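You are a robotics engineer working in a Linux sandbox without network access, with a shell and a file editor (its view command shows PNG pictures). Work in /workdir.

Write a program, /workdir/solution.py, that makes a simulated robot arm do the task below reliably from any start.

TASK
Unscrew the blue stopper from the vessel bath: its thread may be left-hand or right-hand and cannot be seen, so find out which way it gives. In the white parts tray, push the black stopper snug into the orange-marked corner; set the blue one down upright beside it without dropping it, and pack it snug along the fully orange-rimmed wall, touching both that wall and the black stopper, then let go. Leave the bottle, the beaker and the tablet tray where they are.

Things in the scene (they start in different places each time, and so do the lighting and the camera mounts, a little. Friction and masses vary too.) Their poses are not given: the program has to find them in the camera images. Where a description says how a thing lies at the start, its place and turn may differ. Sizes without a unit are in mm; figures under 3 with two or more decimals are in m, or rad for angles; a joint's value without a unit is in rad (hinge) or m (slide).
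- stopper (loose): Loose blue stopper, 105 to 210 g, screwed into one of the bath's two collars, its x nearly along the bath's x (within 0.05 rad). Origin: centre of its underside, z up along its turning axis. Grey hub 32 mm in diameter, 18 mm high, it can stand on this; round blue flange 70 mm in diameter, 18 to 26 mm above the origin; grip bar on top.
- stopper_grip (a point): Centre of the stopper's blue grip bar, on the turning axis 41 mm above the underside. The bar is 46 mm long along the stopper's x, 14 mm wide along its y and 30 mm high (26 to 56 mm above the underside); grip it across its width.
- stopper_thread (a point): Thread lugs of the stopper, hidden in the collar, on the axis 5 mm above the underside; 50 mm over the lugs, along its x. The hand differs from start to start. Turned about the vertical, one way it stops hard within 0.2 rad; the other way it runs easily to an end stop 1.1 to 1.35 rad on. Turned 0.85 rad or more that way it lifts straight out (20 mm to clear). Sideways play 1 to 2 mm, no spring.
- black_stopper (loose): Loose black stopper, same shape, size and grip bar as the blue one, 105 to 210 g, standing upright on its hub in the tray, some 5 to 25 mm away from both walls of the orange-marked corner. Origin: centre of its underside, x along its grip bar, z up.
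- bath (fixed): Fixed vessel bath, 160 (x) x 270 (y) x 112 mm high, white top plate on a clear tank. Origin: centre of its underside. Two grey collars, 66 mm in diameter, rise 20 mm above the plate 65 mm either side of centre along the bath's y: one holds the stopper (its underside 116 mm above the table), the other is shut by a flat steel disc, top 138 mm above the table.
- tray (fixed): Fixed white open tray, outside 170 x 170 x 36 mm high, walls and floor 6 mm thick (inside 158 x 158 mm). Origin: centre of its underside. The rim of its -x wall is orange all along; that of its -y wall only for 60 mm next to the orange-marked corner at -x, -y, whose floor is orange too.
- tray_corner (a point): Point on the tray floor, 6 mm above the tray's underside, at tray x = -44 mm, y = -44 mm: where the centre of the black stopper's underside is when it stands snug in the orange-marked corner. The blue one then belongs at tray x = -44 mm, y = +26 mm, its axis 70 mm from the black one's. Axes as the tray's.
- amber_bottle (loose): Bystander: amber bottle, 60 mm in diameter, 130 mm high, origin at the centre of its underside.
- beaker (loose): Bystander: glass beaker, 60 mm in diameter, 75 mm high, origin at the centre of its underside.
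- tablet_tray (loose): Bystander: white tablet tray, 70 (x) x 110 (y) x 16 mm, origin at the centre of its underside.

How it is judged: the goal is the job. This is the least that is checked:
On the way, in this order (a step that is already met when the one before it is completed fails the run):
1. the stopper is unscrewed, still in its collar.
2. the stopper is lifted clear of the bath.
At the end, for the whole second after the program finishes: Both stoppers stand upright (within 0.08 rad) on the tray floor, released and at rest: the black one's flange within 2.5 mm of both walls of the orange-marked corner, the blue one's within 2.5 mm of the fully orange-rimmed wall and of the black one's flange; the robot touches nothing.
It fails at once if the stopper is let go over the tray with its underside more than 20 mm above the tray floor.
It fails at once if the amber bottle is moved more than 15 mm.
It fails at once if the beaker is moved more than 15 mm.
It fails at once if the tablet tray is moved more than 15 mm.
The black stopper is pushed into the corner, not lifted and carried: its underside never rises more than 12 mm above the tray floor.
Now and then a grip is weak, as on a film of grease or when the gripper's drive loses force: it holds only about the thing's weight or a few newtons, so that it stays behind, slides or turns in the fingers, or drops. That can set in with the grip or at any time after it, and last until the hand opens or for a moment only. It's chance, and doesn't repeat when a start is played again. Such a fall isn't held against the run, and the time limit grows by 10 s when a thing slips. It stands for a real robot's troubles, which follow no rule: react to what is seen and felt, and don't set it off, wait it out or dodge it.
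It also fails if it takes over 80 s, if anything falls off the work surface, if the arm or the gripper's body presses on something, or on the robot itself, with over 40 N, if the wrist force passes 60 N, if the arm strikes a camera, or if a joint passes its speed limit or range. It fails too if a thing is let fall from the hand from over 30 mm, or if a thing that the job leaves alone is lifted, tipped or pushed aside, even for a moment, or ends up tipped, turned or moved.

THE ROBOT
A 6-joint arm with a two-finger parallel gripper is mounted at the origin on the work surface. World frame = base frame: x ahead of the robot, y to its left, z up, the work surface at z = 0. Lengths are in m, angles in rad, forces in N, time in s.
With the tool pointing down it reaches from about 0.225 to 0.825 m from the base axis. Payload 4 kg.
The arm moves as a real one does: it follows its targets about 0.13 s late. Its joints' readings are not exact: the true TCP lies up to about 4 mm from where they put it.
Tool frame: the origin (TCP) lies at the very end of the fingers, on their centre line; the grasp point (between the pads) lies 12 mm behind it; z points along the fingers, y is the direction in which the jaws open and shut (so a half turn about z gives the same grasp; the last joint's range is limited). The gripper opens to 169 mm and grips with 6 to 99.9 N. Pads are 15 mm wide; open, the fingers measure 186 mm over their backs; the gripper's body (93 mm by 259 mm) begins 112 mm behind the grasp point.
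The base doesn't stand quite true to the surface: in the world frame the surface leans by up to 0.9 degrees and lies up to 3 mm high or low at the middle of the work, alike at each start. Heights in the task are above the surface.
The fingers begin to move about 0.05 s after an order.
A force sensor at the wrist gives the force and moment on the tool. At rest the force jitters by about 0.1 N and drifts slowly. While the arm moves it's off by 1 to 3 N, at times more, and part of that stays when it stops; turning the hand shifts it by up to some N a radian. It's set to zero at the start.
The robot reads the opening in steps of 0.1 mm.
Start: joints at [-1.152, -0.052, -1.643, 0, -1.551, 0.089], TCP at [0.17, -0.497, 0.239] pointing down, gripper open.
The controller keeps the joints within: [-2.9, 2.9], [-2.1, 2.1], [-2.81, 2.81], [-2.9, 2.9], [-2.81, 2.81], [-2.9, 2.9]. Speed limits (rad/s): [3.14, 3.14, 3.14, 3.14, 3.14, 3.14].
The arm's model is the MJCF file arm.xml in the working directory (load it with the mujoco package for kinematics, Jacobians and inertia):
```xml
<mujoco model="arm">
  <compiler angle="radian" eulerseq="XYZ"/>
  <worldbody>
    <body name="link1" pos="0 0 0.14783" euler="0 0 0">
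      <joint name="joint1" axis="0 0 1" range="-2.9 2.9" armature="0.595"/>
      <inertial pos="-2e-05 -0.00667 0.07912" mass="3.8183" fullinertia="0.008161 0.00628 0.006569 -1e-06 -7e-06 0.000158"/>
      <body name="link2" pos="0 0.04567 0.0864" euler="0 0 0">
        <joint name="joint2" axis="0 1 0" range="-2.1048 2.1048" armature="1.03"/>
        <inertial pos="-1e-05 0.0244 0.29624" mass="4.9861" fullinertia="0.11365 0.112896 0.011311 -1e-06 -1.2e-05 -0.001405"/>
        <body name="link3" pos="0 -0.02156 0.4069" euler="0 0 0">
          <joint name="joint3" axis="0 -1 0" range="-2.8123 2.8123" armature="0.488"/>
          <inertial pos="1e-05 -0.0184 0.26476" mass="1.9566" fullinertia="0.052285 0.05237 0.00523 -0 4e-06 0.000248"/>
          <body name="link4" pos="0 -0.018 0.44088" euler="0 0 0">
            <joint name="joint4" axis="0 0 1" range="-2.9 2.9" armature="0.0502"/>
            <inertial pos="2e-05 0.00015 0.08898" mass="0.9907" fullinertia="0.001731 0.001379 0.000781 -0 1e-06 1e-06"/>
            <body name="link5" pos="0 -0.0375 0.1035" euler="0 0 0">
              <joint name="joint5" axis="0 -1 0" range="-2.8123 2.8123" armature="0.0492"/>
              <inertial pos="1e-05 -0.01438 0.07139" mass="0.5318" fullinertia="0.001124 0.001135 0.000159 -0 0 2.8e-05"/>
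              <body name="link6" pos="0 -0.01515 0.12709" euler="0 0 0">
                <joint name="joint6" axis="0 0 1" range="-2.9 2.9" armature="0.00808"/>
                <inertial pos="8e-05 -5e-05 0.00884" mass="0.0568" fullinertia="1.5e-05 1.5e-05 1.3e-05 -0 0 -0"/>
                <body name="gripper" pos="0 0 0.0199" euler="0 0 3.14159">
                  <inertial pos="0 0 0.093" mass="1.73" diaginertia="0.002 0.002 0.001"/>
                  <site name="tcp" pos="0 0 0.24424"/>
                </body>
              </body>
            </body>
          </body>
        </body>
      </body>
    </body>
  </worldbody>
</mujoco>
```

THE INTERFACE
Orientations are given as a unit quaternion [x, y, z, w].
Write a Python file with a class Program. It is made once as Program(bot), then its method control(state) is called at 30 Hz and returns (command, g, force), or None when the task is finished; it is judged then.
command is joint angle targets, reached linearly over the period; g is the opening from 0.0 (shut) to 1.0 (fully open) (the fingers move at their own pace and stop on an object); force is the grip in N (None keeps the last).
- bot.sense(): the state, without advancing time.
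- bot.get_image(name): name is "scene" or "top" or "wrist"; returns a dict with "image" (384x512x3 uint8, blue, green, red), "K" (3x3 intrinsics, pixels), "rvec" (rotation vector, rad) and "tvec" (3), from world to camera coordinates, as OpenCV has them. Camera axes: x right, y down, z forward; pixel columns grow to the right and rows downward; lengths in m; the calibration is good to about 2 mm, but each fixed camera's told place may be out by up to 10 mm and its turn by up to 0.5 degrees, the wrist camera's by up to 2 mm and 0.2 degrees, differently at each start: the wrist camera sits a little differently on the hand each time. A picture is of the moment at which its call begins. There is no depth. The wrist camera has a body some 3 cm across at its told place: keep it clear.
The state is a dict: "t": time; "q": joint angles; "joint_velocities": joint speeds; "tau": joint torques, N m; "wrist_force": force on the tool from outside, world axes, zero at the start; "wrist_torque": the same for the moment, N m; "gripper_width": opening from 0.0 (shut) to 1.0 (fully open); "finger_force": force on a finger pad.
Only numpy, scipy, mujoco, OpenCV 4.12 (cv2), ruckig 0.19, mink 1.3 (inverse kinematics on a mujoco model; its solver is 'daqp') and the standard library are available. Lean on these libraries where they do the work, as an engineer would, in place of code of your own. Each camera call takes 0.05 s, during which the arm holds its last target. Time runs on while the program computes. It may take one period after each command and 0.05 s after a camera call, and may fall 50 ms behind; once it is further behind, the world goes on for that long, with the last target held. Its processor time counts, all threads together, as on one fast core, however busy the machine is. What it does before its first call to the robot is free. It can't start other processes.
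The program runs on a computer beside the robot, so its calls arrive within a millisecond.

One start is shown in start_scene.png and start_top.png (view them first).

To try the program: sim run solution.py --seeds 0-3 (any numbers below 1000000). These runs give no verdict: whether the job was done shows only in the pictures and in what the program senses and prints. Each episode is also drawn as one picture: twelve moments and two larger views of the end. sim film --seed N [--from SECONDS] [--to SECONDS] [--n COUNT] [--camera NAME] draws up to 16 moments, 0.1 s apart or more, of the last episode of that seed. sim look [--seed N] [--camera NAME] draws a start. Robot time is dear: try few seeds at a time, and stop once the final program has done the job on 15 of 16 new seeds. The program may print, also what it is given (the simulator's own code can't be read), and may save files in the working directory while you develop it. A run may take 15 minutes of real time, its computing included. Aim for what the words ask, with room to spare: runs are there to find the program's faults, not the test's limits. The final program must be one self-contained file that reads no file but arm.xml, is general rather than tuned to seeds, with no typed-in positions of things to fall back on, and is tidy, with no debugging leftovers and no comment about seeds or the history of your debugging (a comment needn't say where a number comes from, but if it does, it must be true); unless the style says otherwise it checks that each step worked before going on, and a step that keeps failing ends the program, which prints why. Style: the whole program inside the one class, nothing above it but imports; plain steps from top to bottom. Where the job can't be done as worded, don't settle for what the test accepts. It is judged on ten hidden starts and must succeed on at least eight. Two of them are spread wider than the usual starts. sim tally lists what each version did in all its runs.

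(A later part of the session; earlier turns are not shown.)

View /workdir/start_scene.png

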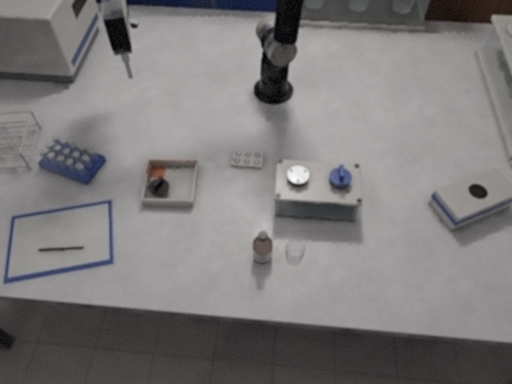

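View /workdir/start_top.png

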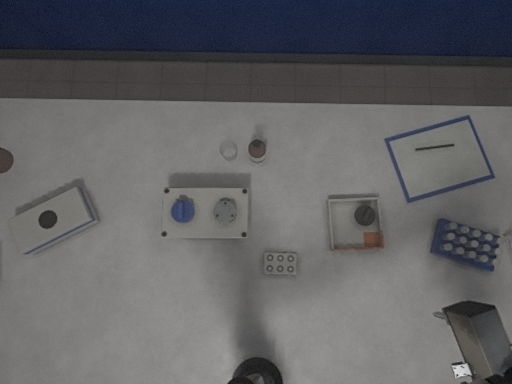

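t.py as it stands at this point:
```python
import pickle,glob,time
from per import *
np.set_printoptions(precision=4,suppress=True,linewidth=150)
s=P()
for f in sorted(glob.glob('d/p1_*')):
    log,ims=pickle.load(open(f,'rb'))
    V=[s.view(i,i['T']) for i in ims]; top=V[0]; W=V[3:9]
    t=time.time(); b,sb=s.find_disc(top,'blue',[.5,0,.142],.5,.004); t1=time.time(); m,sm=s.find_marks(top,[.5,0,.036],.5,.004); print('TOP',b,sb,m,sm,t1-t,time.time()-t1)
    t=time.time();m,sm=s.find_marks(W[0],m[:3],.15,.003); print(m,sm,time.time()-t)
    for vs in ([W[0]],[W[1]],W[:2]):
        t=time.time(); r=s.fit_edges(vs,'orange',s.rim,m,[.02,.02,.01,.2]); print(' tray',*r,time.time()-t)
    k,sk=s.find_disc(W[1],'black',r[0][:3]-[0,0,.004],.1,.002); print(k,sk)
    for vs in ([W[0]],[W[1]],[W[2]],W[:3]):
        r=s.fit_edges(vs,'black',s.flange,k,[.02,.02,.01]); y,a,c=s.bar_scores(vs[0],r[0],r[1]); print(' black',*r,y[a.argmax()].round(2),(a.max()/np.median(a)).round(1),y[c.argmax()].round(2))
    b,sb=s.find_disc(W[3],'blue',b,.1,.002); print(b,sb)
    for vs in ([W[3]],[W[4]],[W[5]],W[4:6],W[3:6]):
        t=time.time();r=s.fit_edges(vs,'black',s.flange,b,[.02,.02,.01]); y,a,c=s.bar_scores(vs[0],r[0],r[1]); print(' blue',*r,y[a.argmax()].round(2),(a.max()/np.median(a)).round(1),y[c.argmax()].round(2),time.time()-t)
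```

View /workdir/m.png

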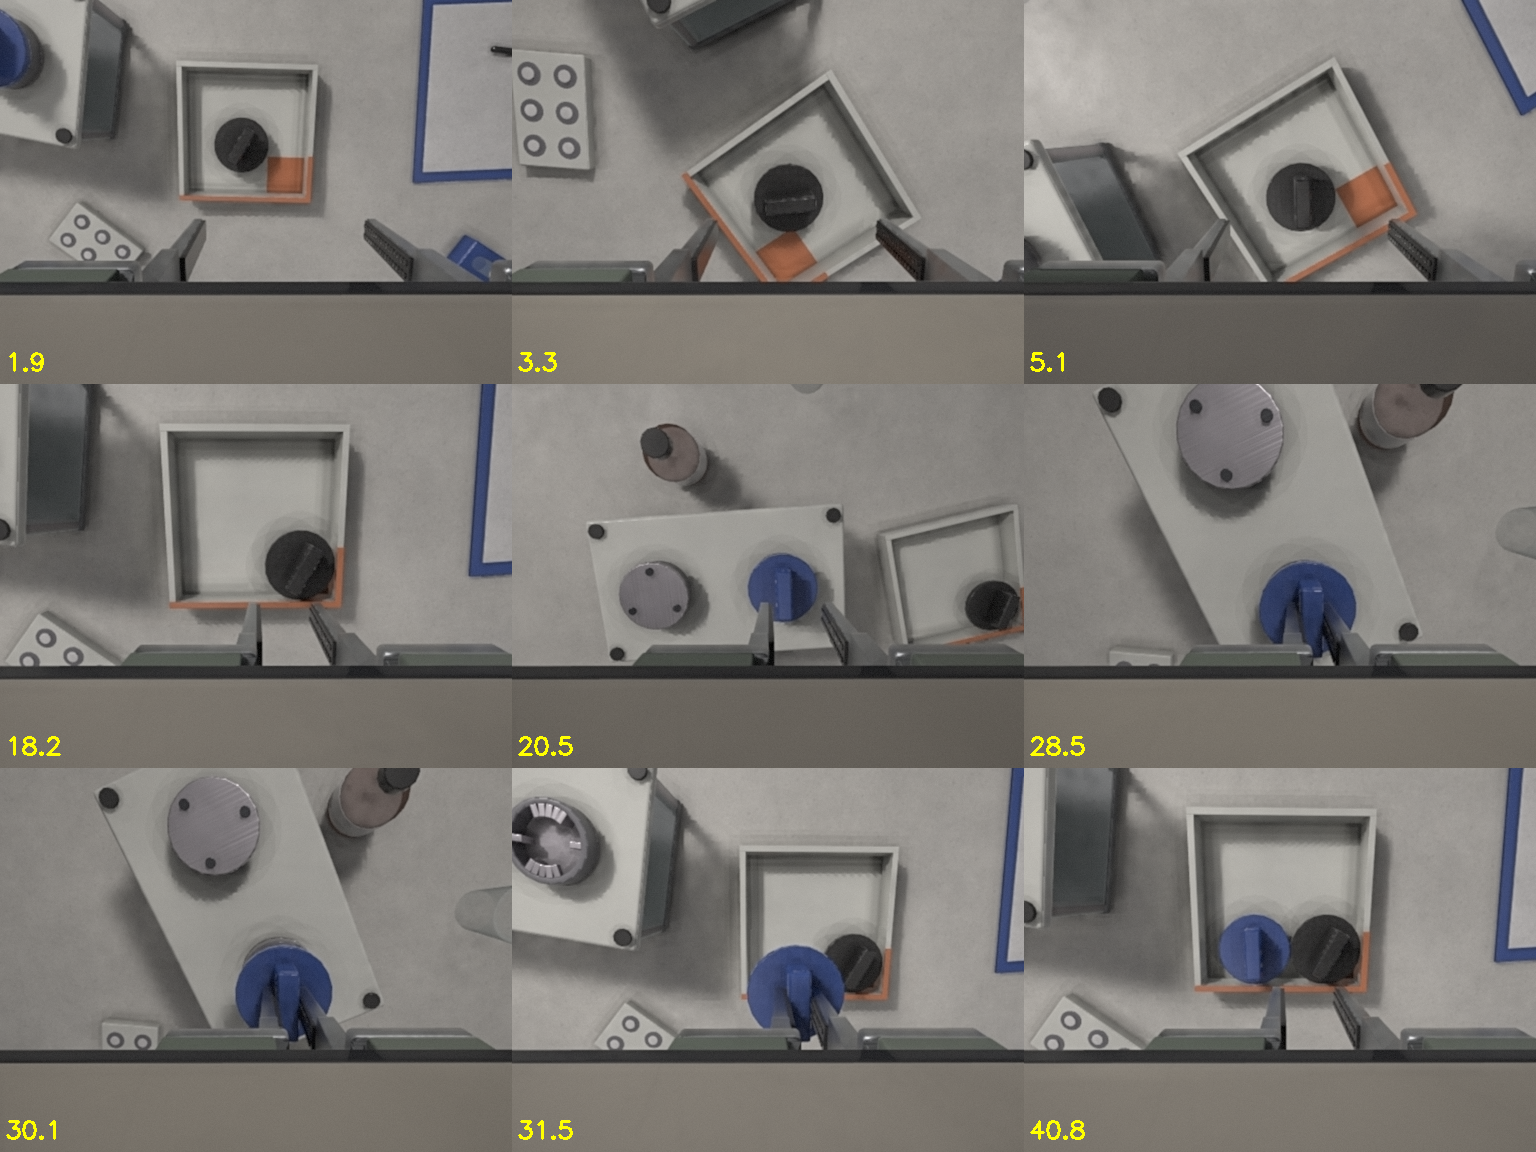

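```bash
cd /workdir; cat > off.py <<'E'
import pickle,numpy as np,cv2,importlib,solution
np.set_printoptions(precision=4,suppress=True,linewidth=170)
class Bot:
    def __init__(s,ims): s.ims=ims; s.i=0
    def sense(s): return s.ims[s.i][1]
    def get_image(s,n): return s.ims[s.i][2]
def load(tag):
    log,ims=pickle.load(open('d/r_%s.pk'%tag,'rb')); b=Bot(ims); p=solution.Program(b); p.note=lambda *a:print(*a); V=[]
    for i,(n,st,im) in enumerate(ims):
        b.i=i; p.state=st; v=p.look(n); v['pose']=p.pose(); v['im']=im['image']; v['t']=st['t']; V.append(v)
    return p,V
E
cat > t.py <<'E'
from off import *
p,V=load('4180685034'); p.camera_shift=np.array([.0004,.0007])
for i,g in [(5,[.6074,-.0221,.1409]),(6,None),(7,None),(8,None),(9,[.5405,-.244,.029])]:
    v=V[i]; g=np.array(g) if g else v['pose'][:3]-[0,0,.003]
    b,_,r=cv2.split(v['im'].astype(np.float32)); v['lin']=(b-r)/60
    print(i,g)
    for l in ('dark','blue','lin'):
        r=p.fit_edges([v],l,p.flange_outline,g,[.01,.01,.01]); print(l,r[0]-g,r[2])
v=V[0]
grid=p.square(.45,.004)+[.45,0,.08]; plan=p.sample(v,'blue',p.project(v,grid)); rad=np.linalg.norm(p.square(.05,.004),axis=-1)
a,s=p.best_match(plan,grid,rad<.033,(rad>.038)&(rad<.05)); print(a,s); plan[np.linalg.norm(grid-a,axis=-1)<.05]=0; print(p.best_match(plan,grid,rad<.033,(rad>.038)&(rad<.05)))
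E
python t.py
```

```text
5 [ 0.6074 -0.0221  0.1409]
  swell -0.07664939607974829
dark [-0.0006 -0.0001 -0.0026] 0.9166666666666666
  swell -0.2008117942798251
blue [-0.0019 -0.0003 -0.0071] 0.9333333333333333
  swell -0.13864541792436746
lin [-0.0013 -0.     -0.0048] 0.9166666666666666
6 [ 0.6086 -0.0221  0.1399]
  swell -0.0287142092170409
dark [ 0.     -0.0006 -0.0011] 0.6833333333333333
  swell -0.06389626928844318
blue [-0.0001 -0.0018 -0.0038] 0.6833333333333333
  swell -0.03874422713148128
lin [ 0.0003 -0.001  -0.0025] 0.7333333333333333
7 [ 0.6071 -0.0226  0.1755]
  swell -0.040383750600157295
dark [-0.     -0.0016 -0.0023] 0.6833333333333333
  swell -0.07099498740869042
blue [ 0.     -0.0019 -0.0044] 0.6833333333333333
  swell -0.05168477697143403
lin [ 0.0003 -0.0011 -0.0031] 0.75
8 [ 0.5468 -0.2341  0.1758]
  swell -0.03856759840295778
dark [-0.0006 -0.0006 -0.0024] 0.5833333333333334
  swell -0.07476553002539155
blue [-0.0013 -0.001  -0.0051] 0.5666666666666667
  swell -0.04091948322270788
lin [-0.0006 -0.0006 -0.0024] 0.7166666666666667
9 [ 0.5405 -0.244   0.029 ]
  swell -0.08885714144461974
dark [-0.0005  0.0002 -0.0036] 0.5833333333333334
  swell -0.1410669839455984
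blue [-0.0009 -0.     -0.0053] 0.7333333333333333
  swell -0.06595398865445039
lin [-0.0004  0.0001 -0.0025] 0.9166666666666666
[ 0.626 -0.028  0.08 ] 0.83146477
(array([ 0.774, -0.448,  0.08 ]), np.float32(0.3120419))
```

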